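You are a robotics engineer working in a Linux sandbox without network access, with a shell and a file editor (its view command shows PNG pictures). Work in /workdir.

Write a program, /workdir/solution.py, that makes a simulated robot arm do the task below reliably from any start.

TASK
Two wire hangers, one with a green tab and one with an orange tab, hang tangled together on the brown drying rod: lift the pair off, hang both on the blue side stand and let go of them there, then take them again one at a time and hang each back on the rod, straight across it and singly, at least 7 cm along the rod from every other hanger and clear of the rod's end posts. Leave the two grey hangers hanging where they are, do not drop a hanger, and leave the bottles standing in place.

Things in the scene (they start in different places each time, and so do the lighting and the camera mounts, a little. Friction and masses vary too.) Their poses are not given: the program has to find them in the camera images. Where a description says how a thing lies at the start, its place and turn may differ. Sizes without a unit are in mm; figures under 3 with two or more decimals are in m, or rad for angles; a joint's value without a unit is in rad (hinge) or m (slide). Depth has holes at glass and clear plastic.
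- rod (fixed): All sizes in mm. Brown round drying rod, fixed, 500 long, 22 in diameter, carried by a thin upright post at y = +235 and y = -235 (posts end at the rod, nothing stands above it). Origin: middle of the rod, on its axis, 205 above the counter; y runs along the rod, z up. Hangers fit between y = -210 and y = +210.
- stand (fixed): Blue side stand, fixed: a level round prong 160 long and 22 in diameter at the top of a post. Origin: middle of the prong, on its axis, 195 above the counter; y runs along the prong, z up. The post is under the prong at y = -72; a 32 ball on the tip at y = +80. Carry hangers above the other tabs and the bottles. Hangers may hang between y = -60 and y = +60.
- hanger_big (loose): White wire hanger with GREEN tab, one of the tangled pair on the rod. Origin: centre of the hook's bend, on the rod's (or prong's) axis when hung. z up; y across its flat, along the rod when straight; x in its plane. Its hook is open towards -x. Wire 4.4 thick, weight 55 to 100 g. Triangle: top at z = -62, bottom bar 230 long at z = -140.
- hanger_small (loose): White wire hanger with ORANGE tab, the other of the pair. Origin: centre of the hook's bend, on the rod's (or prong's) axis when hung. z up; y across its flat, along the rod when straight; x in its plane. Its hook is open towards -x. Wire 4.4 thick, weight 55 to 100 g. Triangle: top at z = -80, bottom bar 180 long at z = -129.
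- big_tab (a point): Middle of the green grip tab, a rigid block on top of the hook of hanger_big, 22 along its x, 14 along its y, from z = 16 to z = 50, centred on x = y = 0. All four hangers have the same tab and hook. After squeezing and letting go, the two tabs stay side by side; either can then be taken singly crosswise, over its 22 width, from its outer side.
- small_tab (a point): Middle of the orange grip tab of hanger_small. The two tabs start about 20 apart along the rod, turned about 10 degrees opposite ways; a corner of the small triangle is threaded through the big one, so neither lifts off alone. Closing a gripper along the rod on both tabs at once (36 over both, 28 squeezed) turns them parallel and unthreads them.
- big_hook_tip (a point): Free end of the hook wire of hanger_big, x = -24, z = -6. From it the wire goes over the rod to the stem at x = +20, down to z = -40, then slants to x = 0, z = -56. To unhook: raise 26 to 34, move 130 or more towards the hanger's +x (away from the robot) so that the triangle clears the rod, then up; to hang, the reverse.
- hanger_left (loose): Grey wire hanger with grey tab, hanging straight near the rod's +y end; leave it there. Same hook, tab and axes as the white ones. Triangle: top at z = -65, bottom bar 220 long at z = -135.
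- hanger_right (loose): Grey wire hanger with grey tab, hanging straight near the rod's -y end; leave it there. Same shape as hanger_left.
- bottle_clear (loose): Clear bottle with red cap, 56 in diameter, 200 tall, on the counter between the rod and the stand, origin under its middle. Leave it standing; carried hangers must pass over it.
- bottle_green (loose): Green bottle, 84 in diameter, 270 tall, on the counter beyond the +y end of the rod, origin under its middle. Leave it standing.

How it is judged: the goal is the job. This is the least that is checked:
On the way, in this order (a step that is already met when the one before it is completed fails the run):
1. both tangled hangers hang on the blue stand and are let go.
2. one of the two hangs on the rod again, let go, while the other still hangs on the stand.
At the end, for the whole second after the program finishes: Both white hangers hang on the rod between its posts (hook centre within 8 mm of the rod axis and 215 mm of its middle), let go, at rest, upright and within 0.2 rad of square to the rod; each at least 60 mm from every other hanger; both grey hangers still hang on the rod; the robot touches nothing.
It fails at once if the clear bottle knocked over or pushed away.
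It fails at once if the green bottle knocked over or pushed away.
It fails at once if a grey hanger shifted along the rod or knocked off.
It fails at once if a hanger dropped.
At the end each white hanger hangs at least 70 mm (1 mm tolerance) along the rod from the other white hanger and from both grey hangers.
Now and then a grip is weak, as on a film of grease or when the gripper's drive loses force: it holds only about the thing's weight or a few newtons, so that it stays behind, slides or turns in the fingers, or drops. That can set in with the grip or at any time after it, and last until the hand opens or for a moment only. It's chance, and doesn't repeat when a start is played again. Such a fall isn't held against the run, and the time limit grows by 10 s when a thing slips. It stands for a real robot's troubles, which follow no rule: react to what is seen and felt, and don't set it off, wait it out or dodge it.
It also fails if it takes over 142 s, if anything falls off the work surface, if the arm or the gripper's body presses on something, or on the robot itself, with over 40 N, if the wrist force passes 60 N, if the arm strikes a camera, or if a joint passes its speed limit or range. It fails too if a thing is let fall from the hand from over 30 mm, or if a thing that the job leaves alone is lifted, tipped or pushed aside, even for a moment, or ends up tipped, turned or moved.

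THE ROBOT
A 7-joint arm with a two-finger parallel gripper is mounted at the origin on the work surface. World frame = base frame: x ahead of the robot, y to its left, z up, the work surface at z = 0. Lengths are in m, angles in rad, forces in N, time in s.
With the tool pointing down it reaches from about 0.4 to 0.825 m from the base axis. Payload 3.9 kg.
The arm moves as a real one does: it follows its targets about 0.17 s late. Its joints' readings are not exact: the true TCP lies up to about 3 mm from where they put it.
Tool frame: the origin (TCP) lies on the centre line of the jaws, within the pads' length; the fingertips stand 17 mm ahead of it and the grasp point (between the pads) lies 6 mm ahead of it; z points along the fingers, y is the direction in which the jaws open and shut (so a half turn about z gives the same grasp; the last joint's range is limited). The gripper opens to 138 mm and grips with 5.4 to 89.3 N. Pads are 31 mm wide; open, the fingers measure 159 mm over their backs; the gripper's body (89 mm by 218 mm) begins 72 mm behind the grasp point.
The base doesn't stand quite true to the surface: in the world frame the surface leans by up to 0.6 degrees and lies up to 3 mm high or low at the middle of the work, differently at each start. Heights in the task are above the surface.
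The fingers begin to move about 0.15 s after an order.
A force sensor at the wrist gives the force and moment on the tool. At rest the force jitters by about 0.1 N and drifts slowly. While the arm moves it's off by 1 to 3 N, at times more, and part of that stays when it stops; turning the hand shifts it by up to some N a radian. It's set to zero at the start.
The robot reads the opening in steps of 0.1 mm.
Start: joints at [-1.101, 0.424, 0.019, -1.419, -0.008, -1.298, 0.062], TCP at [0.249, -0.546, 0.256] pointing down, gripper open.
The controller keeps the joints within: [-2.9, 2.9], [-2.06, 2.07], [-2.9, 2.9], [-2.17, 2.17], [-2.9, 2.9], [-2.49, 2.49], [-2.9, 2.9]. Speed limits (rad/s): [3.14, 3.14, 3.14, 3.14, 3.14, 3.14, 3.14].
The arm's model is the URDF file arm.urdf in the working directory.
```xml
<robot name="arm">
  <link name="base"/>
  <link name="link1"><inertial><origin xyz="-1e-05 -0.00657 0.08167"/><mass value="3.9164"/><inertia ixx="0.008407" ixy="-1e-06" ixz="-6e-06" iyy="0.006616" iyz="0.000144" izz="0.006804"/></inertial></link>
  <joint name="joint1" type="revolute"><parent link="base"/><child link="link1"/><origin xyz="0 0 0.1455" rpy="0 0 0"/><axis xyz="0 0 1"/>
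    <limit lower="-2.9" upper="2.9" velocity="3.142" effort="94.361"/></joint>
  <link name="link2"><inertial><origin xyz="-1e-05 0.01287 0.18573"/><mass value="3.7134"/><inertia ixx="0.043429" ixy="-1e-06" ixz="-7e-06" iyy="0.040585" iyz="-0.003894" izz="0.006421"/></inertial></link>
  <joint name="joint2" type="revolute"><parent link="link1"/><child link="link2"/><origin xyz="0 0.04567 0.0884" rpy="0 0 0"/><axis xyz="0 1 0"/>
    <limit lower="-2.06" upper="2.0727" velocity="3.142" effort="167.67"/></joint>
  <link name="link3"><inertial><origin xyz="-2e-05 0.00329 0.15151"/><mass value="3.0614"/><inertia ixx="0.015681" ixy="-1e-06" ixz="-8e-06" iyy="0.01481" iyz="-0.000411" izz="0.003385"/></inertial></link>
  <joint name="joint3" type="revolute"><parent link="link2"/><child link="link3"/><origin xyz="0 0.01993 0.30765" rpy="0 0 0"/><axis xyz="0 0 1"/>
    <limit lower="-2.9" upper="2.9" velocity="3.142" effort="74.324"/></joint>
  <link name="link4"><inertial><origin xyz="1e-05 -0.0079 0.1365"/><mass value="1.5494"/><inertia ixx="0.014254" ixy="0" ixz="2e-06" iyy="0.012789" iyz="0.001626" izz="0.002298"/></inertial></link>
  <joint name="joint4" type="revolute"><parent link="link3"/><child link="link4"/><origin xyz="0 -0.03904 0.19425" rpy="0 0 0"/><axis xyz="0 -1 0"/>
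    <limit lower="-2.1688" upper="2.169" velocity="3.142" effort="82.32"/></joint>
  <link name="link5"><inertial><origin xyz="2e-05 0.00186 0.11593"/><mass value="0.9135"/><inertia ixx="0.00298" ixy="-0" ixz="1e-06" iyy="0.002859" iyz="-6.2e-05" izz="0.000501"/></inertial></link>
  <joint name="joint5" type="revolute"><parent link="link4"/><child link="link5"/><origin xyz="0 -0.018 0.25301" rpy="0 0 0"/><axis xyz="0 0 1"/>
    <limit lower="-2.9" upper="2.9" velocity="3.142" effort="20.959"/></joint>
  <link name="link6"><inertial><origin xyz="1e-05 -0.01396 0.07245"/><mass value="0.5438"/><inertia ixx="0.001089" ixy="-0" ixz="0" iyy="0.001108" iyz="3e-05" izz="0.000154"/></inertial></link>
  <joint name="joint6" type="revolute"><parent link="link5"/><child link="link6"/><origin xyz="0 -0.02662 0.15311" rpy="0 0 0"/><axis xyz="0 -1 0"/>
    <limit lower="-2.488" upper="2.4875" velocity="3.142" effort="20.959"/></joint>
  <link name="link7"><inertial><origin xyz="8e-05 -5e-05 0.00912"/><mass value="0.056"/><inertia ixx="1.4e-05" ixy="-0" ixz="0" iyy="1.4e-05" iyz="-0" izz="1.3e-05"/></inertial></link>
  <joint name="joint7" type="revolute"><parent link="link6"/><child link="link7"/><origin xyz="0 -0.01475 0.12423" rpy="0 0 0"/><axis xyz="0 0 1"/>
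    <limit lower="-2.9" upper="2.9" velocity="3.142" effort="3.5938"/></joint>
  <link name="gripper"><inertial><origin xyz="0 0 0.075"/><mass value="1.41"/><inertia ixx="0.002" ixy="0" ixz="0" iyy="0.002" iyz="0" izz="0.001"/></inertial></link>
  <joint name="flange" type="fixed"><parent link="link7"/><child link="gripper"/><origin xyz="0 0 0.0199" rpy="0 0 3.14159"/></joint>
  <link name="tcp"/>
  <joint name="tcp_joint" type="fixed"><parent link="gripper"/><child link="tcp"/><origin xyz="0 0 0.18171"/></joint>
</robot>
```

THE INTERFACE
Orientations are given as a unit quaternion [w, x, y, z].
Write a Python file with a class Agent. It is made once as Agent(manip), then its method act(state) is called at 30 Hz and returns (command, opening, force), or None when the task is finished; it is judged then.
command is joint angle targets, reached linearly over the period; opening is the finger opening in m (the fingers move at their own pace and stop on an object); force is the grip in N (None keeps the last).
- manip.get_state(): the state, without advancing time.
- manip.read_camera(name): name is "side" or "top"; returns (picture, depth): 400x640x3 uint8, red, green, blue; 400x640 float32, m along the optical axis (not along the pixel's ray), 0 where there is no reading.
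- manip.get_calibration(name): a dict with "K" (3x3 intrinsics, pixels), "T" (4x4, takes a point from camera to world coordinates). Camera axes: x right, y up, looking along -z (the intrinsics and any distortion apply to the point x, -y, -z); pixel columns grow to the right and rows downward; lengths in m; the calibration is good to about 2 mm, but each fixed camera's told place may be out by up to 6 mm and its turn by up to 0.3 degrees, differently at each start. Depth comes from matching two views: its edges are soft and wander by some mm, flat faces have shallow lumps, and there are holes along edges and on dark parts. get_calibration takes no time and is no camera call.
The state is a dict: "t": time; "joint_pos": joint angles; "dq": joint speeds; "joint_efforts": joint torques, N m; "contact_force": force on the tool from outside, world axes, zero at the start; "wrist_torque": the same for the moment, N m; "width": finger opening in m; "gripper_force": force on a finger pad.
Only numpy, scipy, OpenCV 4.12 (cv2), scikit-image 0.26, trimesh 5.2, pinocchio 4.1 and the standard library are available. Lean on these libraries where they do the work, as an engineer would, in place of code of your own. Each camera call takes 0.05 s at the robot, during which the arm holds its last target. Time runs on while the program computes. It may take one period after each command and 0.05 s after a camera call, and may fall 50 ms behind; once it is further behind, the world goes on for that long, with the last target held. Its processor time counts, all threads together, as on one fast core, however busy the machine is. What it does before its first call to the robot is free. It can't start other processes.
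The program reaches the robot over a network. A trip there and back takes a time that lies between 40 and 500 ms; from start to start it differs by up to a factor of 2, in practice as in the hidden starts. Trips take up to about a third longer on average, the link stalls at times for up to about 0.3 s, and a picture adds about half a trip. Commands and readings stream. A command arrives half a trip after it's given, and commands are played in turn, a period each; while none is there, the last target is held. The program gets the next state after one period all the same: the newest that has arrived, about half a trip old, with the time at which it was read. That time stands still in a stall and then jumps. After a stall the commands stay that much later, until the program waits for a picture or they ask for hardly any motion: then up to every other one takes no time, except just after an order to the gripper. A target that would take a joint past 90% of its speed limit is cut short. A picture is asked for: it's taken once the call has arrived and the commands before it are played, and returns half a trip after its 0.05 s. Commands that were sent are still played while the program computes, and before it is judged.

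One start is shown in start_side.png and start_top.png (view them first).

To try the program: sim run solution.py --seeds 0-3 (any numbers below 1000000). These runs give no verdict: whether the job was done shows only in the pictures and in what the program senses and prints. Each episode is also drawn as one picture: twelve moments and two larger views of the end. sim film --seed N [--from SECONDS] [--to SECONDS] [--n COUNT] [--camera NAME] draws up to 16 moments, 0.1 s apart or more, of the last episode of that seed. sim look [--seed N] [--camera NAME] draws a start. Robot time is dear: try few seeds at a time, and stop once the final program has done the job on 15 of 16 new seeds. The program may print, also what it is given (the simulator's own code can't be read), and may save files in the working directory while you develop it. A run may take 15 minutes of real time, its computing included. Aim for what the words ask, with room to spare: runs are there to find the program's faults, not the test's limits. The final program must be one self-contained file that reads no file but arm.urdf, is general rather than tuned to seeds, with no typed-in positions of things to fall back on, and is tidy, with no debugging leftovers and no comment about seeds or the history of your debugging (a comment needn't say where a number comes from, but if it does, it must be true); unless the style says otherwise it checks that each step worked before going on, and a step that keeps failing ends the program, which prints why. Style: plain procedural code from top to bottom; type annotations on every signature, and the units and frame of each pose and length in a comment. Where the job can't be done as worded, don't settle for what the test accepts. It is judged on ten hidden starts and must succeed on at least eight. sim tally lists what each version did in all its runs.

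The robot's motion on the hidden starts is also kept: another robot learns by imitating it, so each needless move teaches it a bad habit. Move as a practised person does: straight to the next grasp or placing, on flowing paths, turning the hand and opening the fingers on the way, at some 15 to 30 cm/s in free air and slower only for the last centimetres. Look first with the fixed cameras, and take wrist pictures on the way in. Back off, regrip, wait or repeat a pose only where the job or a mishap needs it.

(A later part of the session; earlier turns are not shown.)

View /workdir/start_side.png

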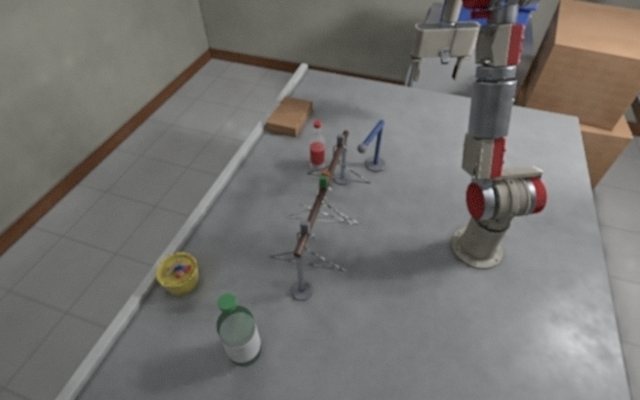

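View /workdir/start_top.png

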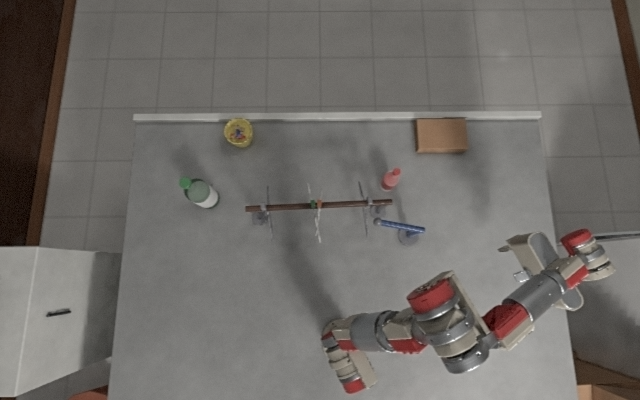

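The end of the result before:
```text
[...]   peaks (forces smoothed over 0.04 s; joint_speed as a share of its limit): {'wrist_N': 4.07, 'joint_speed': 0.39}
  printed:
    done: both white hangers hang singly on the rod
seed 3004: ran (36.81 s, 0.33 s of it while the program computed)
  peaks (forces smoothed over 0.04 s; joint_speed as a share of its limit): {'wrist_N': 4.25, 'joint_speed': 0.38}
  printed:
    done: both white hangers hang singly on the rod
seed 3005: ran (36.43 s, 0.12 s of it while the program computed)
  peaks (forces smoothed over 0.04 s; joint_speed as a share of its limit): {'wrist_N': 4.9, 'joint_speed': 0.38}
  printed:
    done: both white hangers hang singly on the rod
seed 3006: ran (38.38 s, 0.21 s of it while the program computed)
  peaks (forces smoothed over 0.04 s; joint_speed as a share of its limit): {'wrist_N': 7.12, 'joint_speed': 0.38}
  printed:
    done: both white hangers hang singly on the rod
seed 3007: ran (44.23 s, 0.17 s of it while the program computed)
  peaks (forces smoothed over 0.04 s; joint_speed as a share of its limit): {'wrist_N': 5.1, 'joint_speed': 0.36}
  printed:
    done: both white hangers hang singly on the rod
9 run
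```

```bash
cd /workdir; sim run solution.py --seeds 3008-3015 | grep -v drawn; python - <<'E'
import cv2,glob,numpy as np
a=[]
for s in range(3000,3016):
    im=cv2.imread(sorted(glob.glob(f'pics/film_*_{s}.png'))[-1])
    x=np.hstack([im[820:1000,120:480],im[790:1090,780:1020][::,::]if 0 else cv2.resize(im[790:1090,760:1040],(168,180),interpolation=cv2.INTER_AREA)])
    t=cv2.resize(im[820:990,140:460],None,fx=1.5,fy=1.5,interpolation=cv2.INTER_CUBIC)
    sd=cv2.resize(im[790:1070,780:1020],None,fx=1.5,fy=1.5,interpolation=cv2.INTER_CUBIC)
    x=np.vstack([t,np.pad(sd,((0,0),(60,60),(0,0)))]);cv2.putText(x,str(s),(5,20),0,.6,(0,255,255));a.append(x)
for n,k in(('a',0),('b',8)): cv2.imwrite(n+'.png',np.vstack([np.hstack(a[k+i:k+i+4]) for i in(0,4)]))
E
```

View /workdir/a.png

View /workdir/b.png

```text
seed 3008: ran (36.57 s, 0.41 s of it while the program computed)
  peaks (forces smoothed over 0.04 s; joint_speed as a share of its limit): {'wrist_N': 6.02, 'joint_speed': 0.38}
  printed:
    done: both white hangers hang singly on the rod
seed 3009: ran (38.03 s, 0.28 s of it while the program computed)
  peaks (forces smoothed over 0.04 s; joint_speed as a share of its limit): {'wrist_N': 5.3, 'joint_speed': 0.38}
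  printed:
    the grip feels weak (2 N); setting the load back
    the grip feels weak (2 N); setting the load back
    done: both white hangers hang singly on the rod
seed 3010: ran (41.73 s, 0.15 s of it while the program computed)
  peaks (forces smoothed over 0.04 s; joint_speed as a share of its limit): {'wrist_N': 5.61, 'joint_speed': 0.45}
  printed:
    the grip feels weak (4 N); setting the load back
    done: both white hangers hang singly on the rod
seed 3011: ran (38.13 s, 0.26 s of it while the program computed)
  peaks (forces smoothed over 0.04 s; joint_speed as a share of its limit): {'wrist_N': 6.36, 'joint_speed': 0.41}
  printed:
    done: both white hangers hang singly on the rod
seed 3012: ran (35.87 s, 0.14 s of it while the program computed)
  peaks (forces smoothed over 0.04 s; joint_speed as a share of its limit): {'wrist_N': 5.04, 'joint_speed': 0.38}
  printed:
    done: both white hangers hang singly on the rod
seed 3013: ran (35.42 s, 0.16 s of it while the program computed)
  peaks (forces smoothed over 0.04 s; joint_speed as a share of its limit): {'wrist_N': 4.48, 'joint_speed': 0.38}
  printed:
    done: both white hangers hang singly on the rod
seed 3014: ran (36.55 s, 0.25 s of it while the program computed)
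  peaks (forces smoothed over 0.04 s; joint_speed as a share of its limit): {'wrist_N': 4.61, 'joint_speed': 0.37}
  printed:
    the hanger has moved in the fingers; aiming anew
    done: both white hangers hang singly on the rod
seed 3015: ran (37.91 s, 0.24 s of it while the program computed)
  peaks (forces smoothed over 0.04 s; joint_speed as a share of its limit): {'wrist_N': 5.17, 'joint_speed': 0.37}
  printed:
    done: both white hangers hang singly on the rod
8 run
```

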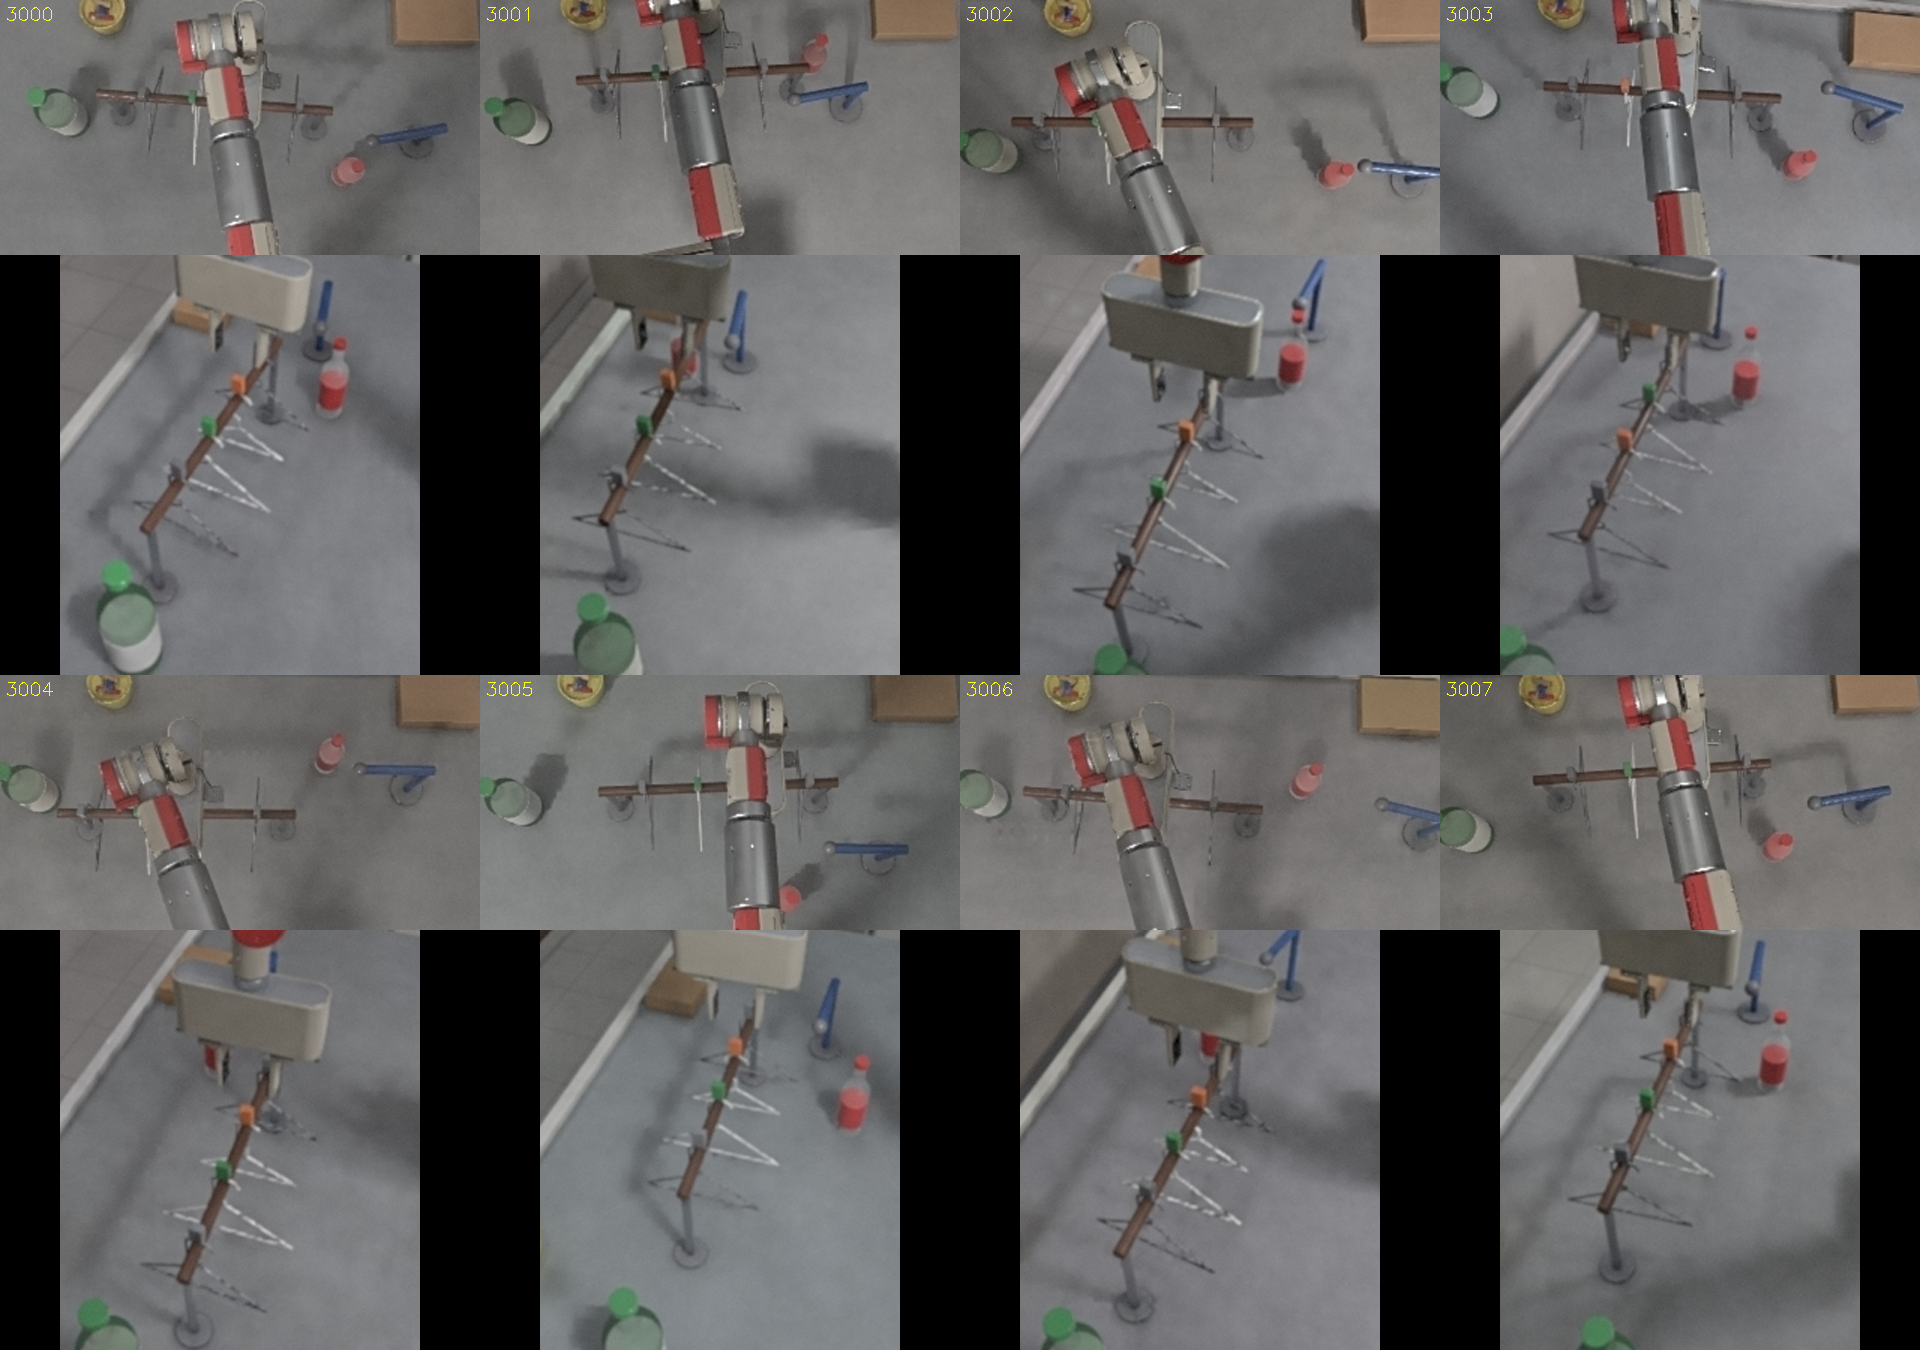

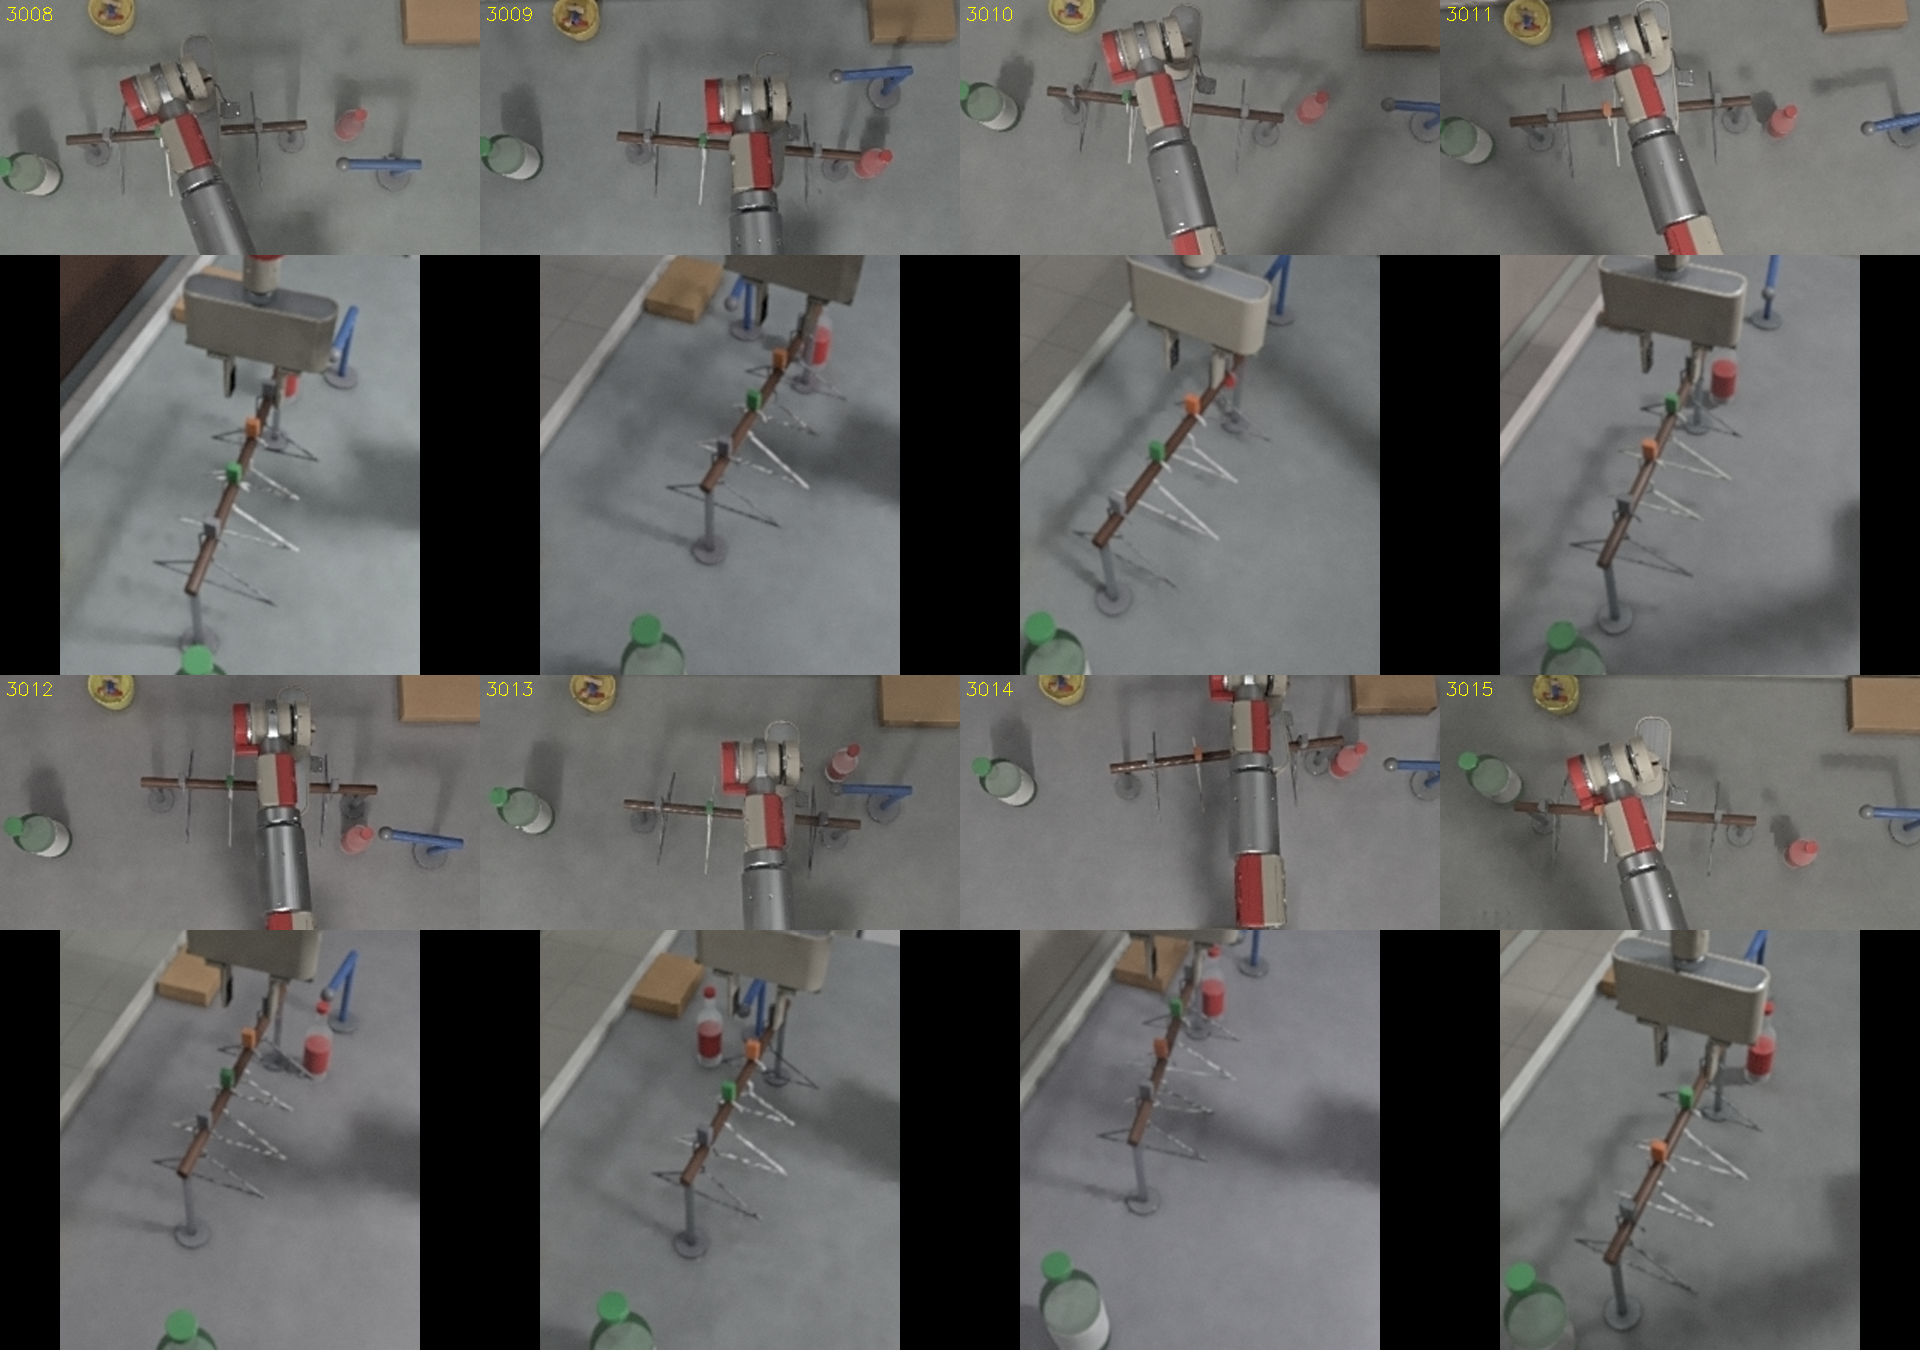

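```bash
cd /workdir; mkdir -p /tmp/scratch; for f in *.py; do [ $f = solution.py ] || mv $f /tmp/scratch/; done; mv data looks a.png b.png o.txt __pycache__ /tmp/scratch/ 2>/dev/null; sim tally; ls; grep -n -i "seed\|debug\|lambda\|open(" solution.py; python - <<'E'
import ast,re
s=open('solution.py').read();t=ast.parse(s)
for n in ast.walk(t):
    if isinstance(n,ast.FunctionDef):
        if n.returns is None or any(a.annotation is None and a.arg!='self' for a in n.args.args): print('unannotated',n.name)
        if len(re.findall(r'\b'+n.name+r'\b',s))<2: print('unused',n.name)
E
```

```text
version 1, grab.py: 8 runs, on seeds 0-7; peak wrist force 3 N, highest fall 0 mm, largest shift of a thing to be left alone 0 mm
version 2, v1.py: 1 runs, on seeds 0; peak wrist force 5 N, highest fall 0 mm, largest shift of a thing to be left alone 0 mm
version 3, v2.py: 8 runs, on seeds 1-8; peak wrist force 8 N, highest fall 0 mm, largest shift of a thing to be left alone 0 mm
version 4, dev.py: 10 runs, on seeds 10-19; peak wrist force 9 N, highest fall 4 mm, largest shift of a thing to be left alone 0 mm
version 5, drop.py: 5 runs, on seeds 20-24; peak wrist force 7 N, highest fall 311 mm, largest shift of a thing to be left alone 11 mm
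version 6, dev.py: 5 runs, on seeds 21,118,138,173,175; peak wrist force 7 N, highest fall 7 mm, largest shift of a thing to be left alone 0 mm
version 7, solution.py: 8 runs, on seeds 1000-1007; peak wrist force 9 N, highest fall 10 mm, largest shift of a thing to be left alone 0 mm
version 8, dev.py: 1 runs, on seeds 1000; peak wrist force 6 N, highest fall 1 mm, largest shift of a thing to be left alone 0 mm
version 9, solution.py: 8 runs, on seeds 2000-2007; peak wrist force 8 N, highest fall 1 mm, largest shift of a thing to be left alone 0 mm
version 10, dev.py: 1 runs, on seeds 2002; peak wrist force 5 N, highest fall 0 mm, largest shift of a thing to be left alone 0 mm
version 11, solution.py as it stands: 17 runs, on seeds 2002,3000-3015; peak wrist force 7 N, highest fall 7 mm, largest shift of a thing to be left alone 12 mm
arm.urdf
pics
solution.py
start_side.png
start_top.png
unused __init__
unused act
```

```bash
cd /workdir; mkdir -p /tmp/scratch/l; for s in 2002 $(seq 3000 3015); do p=$(sim look --seed $s --camera top | sed 's/picture: //'); mv $p /tmp/scratch/l/$s.png; done; python - <<'E'
import cv2,glob,numpy as np
a=[]
for s in [2002,*range(3000,3016)]:
    e=cv2.imread(sorted(glob.glob(f'pics/film_*_{s}.png'))[-1])[675:1125,:600]
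    st=cv2.imread(f'/tmp/scratch/l/{s}.png')
    # register the film's end view on the start picture
    best=None
    for k in (1.125,):
        S=cv2.resize(st,None,fx=k,fy=k,interpolation=cv2.INTER_CUBIC)[:,60:660]
    g=lambda x:cv2.GaussianBlur(cv2.cvtColor(x,cv2.COLOR_BGR2GRAY).astype('f4'),(0,0),1)
    x=np.dstack([g(e),g(S),g(e)]);x=np.clip((x-40)*1.8,0,255).astype('u1')[140:310,110:490]
    x=cv2.resize(x,None,fx=1.65,fy=1.65);cv2.putText(x,str(s),(5,20),0,.6,(0,255,255));a.append(x)
a.append(a[0]*0)
cv2.imwrite('/tmp/scratch/a.png',np.vstack([np.hstack(a[i:i+3]) for i in range(0,18,3)]))
E
```

View /tmp/scratch/a.png

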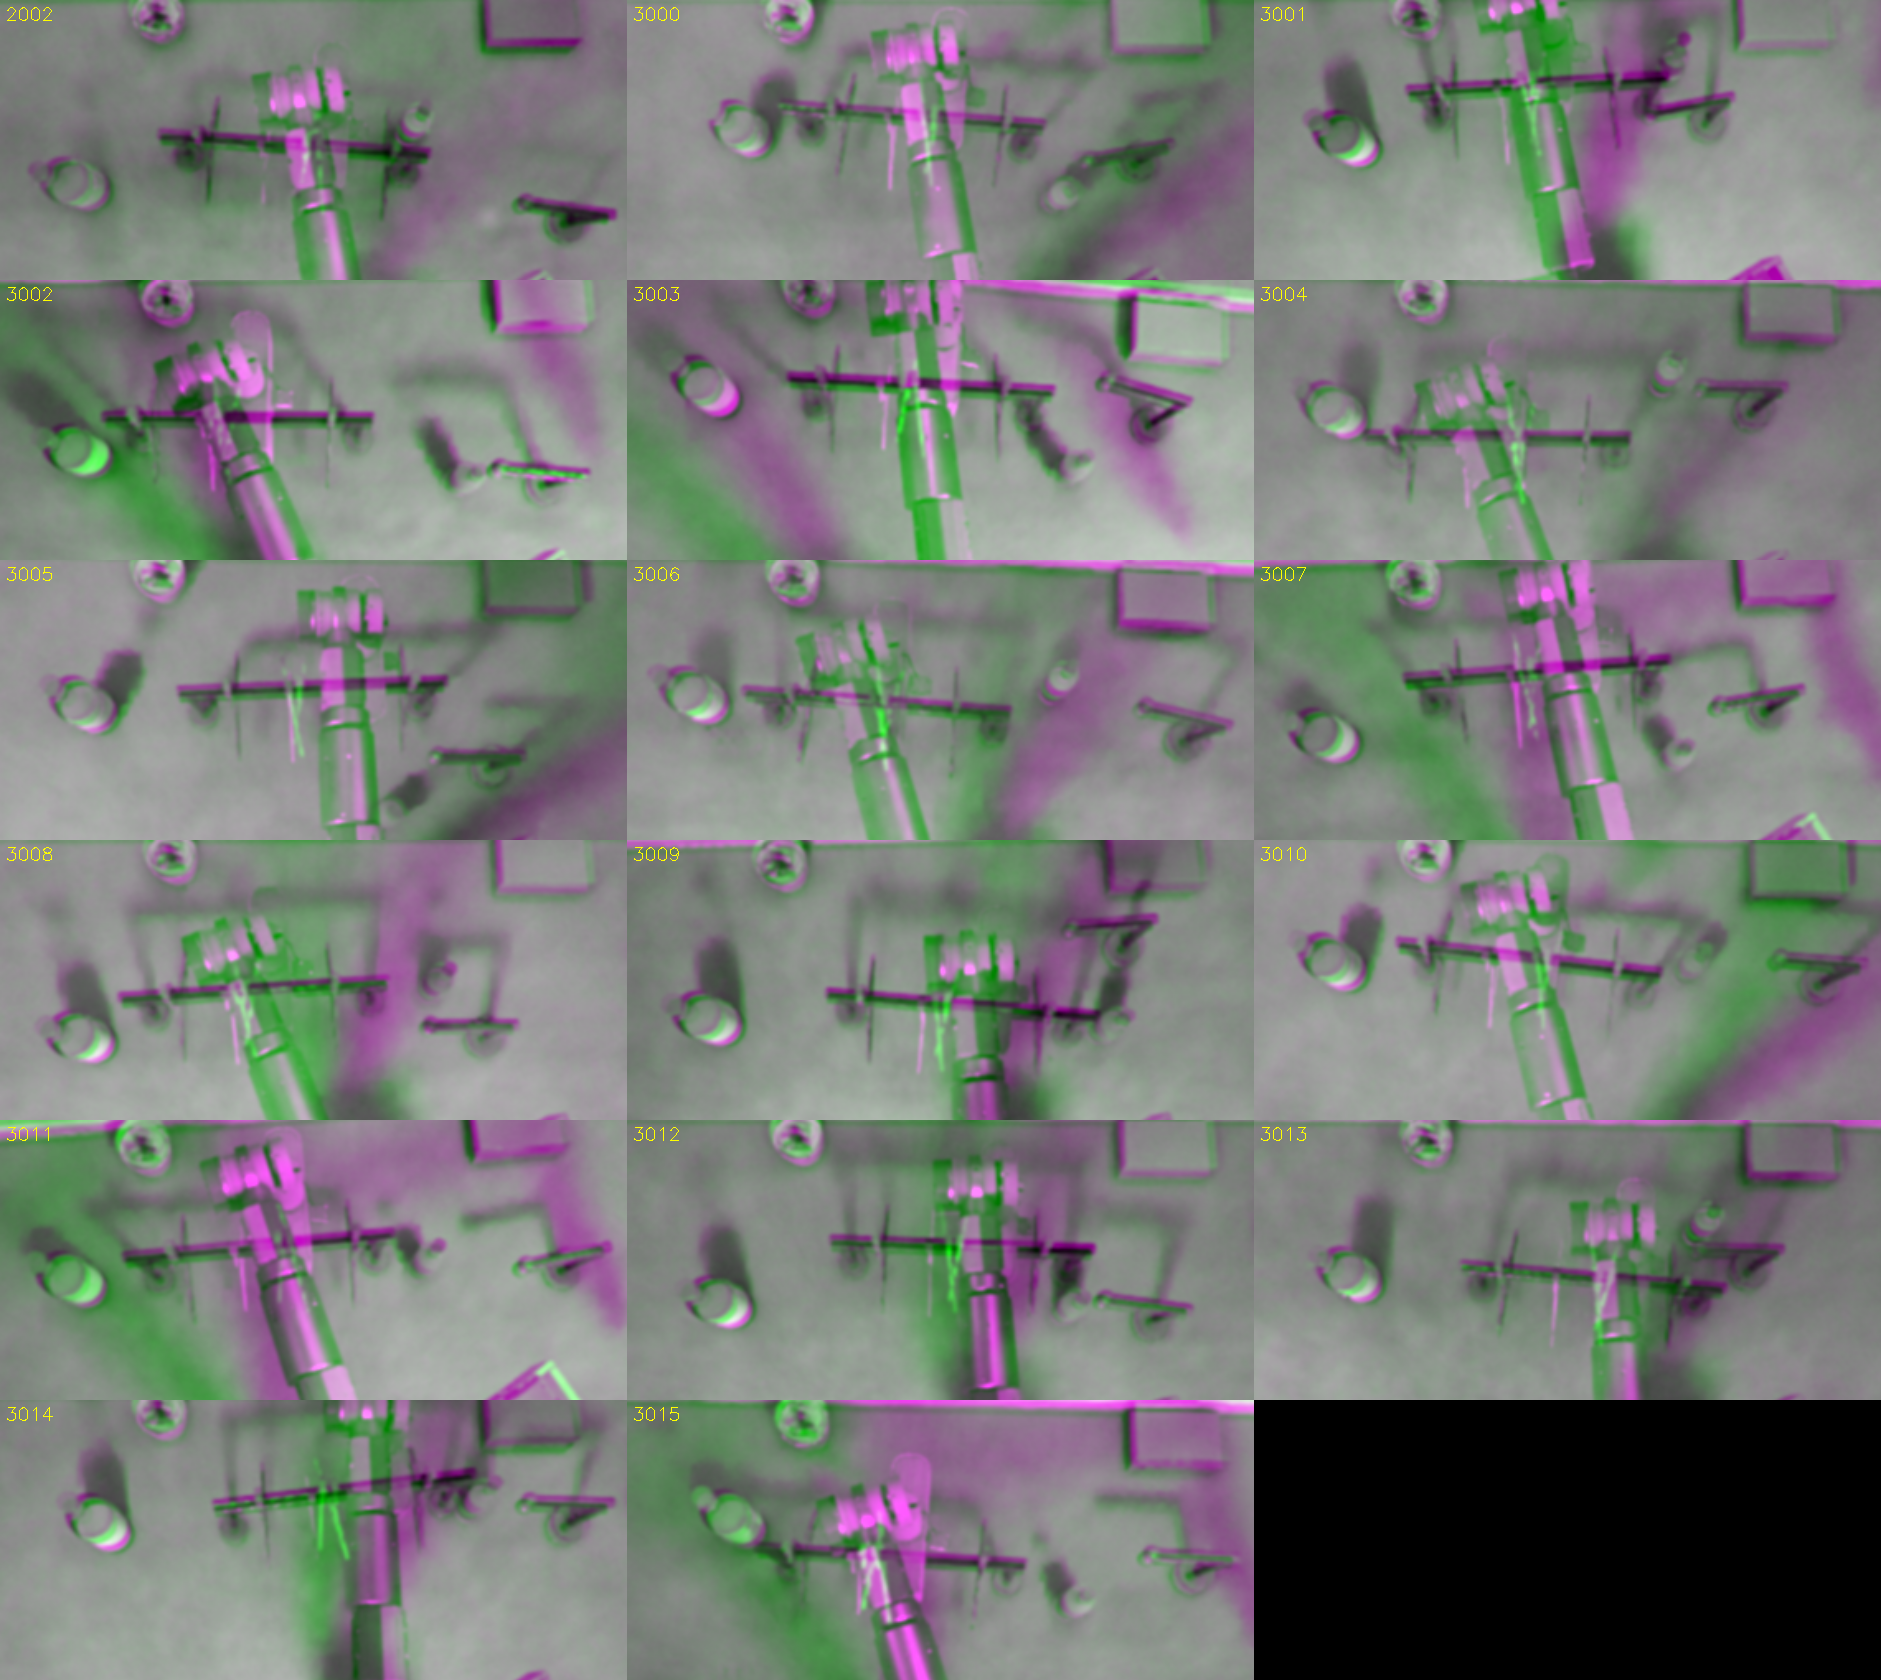

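```bash
cd /workdir; python - <<'E'
import cv2,glob,numpy as np
a=[]
for s in [2002,*range(3000,3016)]:
    e=cv2.imread(sorted(glob.glob(f'pics/film_*_{s}.png'))[-1])[675:1125,:600]
    S=cv2.resize(cv2.imread(f'/tmp/scratch/l/{s}.png'),None,fx=1.125,fy=1.125,interpolation=cv2.INTER_CUBIC)[:,60:660]
    def hp(x):
        g=cv2.cvtColor(x,cv2.COLOR_BGR2GRAY).astype('f4');return cv2.GaussianBlur(g,(0,0),1)-cv2.GaussianBlur(g,(0,0),5)
    m=np.zeros((450,600),'u1');m[20:300,20:230]=1;m[20:260,400:580]=1
    W=np.eye(2,3,dtype='f4');_,W=cv2.findTransformECC(hp(e),hp(S),W,cv2.MOTION_AFFINE,(3,100,1e-5),m,3)
    S=cv2.warpAffine(S,W,(600,450),flags=cv2.INTER_CUBIC|cv2.WARP_INVERSE_MAP)
    x=np.clip(128+6*np.dstack([hp(e),hp(S),hp(e)]),0,255).astype('u1')[160:295,170:480]
    x=cv2.resize(x,None,fx=2.05,fy=2.05,interpolation=cv2.INTER_CUBIC);cv2.putText(x,str(s),(5,20),0,.6,(0,255,255));a.append(x)
a.append(a[0]*0)
cv2.imwrite('/tmp/scratch/a.png',np.vstack([np.hstack(a[i:i+3]) for i in range(0,18,3)]))
E
```

View /tmp/scratch/a.png

```text
Traceback (most recent call last):
  File "<stdin>", line 9, in <module>
cv2.error: OpenCV(4.12.0) /io/opencv/modules/video/src/ecc.cpp:589: error: (-7:Iterations do not converge) The algorithm stopped before its convergence. The correlation is going to be minimized. Images may be uncorrelated or non-overlapped in function 'findTransformECC'
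```

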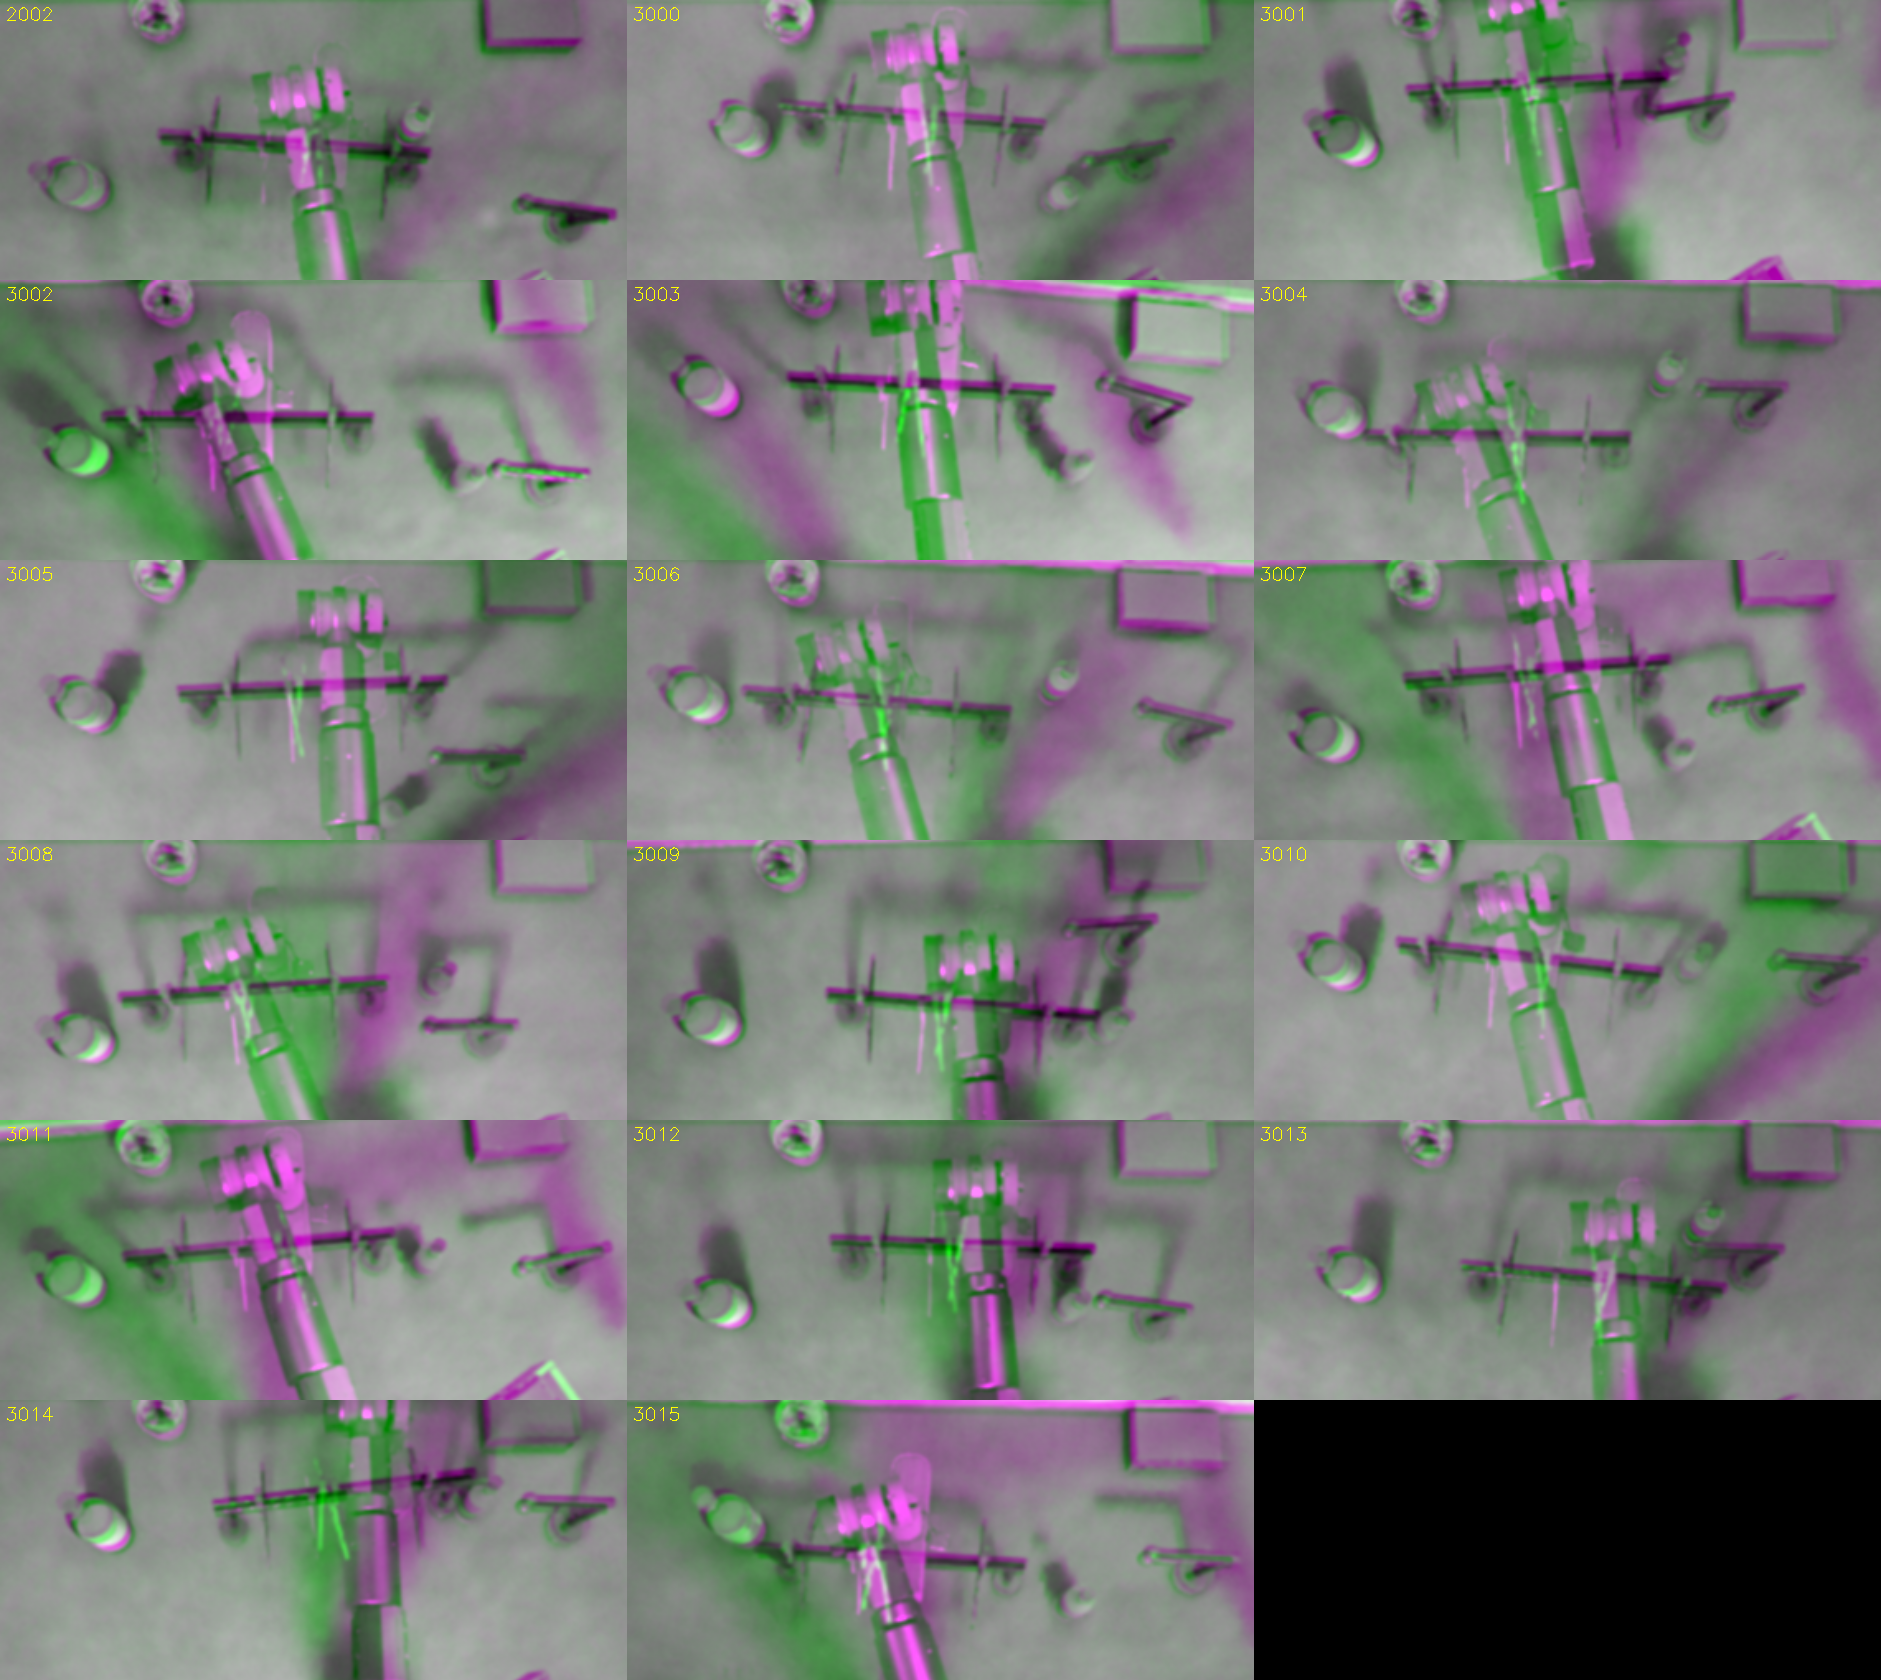

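```bash
cd /workdir; python - <<'E'
import cv2,glob,numpy as np
from skimage.registration import phase_cross_correlation as pc
from scipy import ndimage as ndi
a=[]
for s in [2002,*range(3000,3016)]:
    e=cv2.imread(sorted(glob.glob(f'pics/film_*_{s}.png'))[-1])[675:1125,:600]
    S=cv2.resize(cv2.imread(f'/tmp/scratch/l/{s}.png'),None,fx=1.125,fy=1.125,interpolation=cv2.INTER_CUBIC)[:,60:660]
    def hp(x):
        g=cv2.cvtColor(x,cv2.COLOR_BGR2GRAY).astype('f4');return cv2.GaussianBlur(g,(0,0),1)-cv2.GaussianBlur(g,(0,0),5)
    d=pc(hp(e)[100:280,100:520],hp(S)[100:280,100:520],upsample_factor=10,normalization=None)[0]
    H=ndi.shift(hp(S),d)
    def cap(x):
        f=cv2.GaussianBlur(x.astype('f4'),(0,0),1);r=(f[...,2]-f[...,1])/(f.sum(-1)+30);return r
    x=np.clip(128+6*np.dstack([hp(e),H,hp(e)]),0,255).astype('u1')[160:295,170:480]
    x=cv2.resize(x,None,fx=2.05,fy=2.05,interpolation=cv2.INTER_CUBIC);cv2.putText(x,str(s),(5,20),0,.6,(0,255,255));a.append(x);print(s,d)
a.append(a[0]*0)
cv2.imwrite('/tmp/scratch/b.png',np.vstack([np.hstack(a[i:i+3]) for i in range(0,18,3)]))
E
```

View /tmp/scratch/b.png

```text
2002 [5.4 0.4]
3000 [5.4 1. ]
3001 [5.4 0.5]
3002 [ 5.1 -0.6]
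3003 [ 5.1 -2.1]
3004 [5.4 0.9]
3005 [5.3 0.8]
3006 [5.4 0.9]
3007 [ 5.3 -0.6]
3008 [5.3 1. ]
3009 [5.1 0.7]
3010 [5.3 1.5]
3011 [ 5.5 -1.3]
3012 [5.1 0.9]
3013 [5.3 0.6]
3014 [5.4 0.5]
3015 [ 5.3 -0.5]
```

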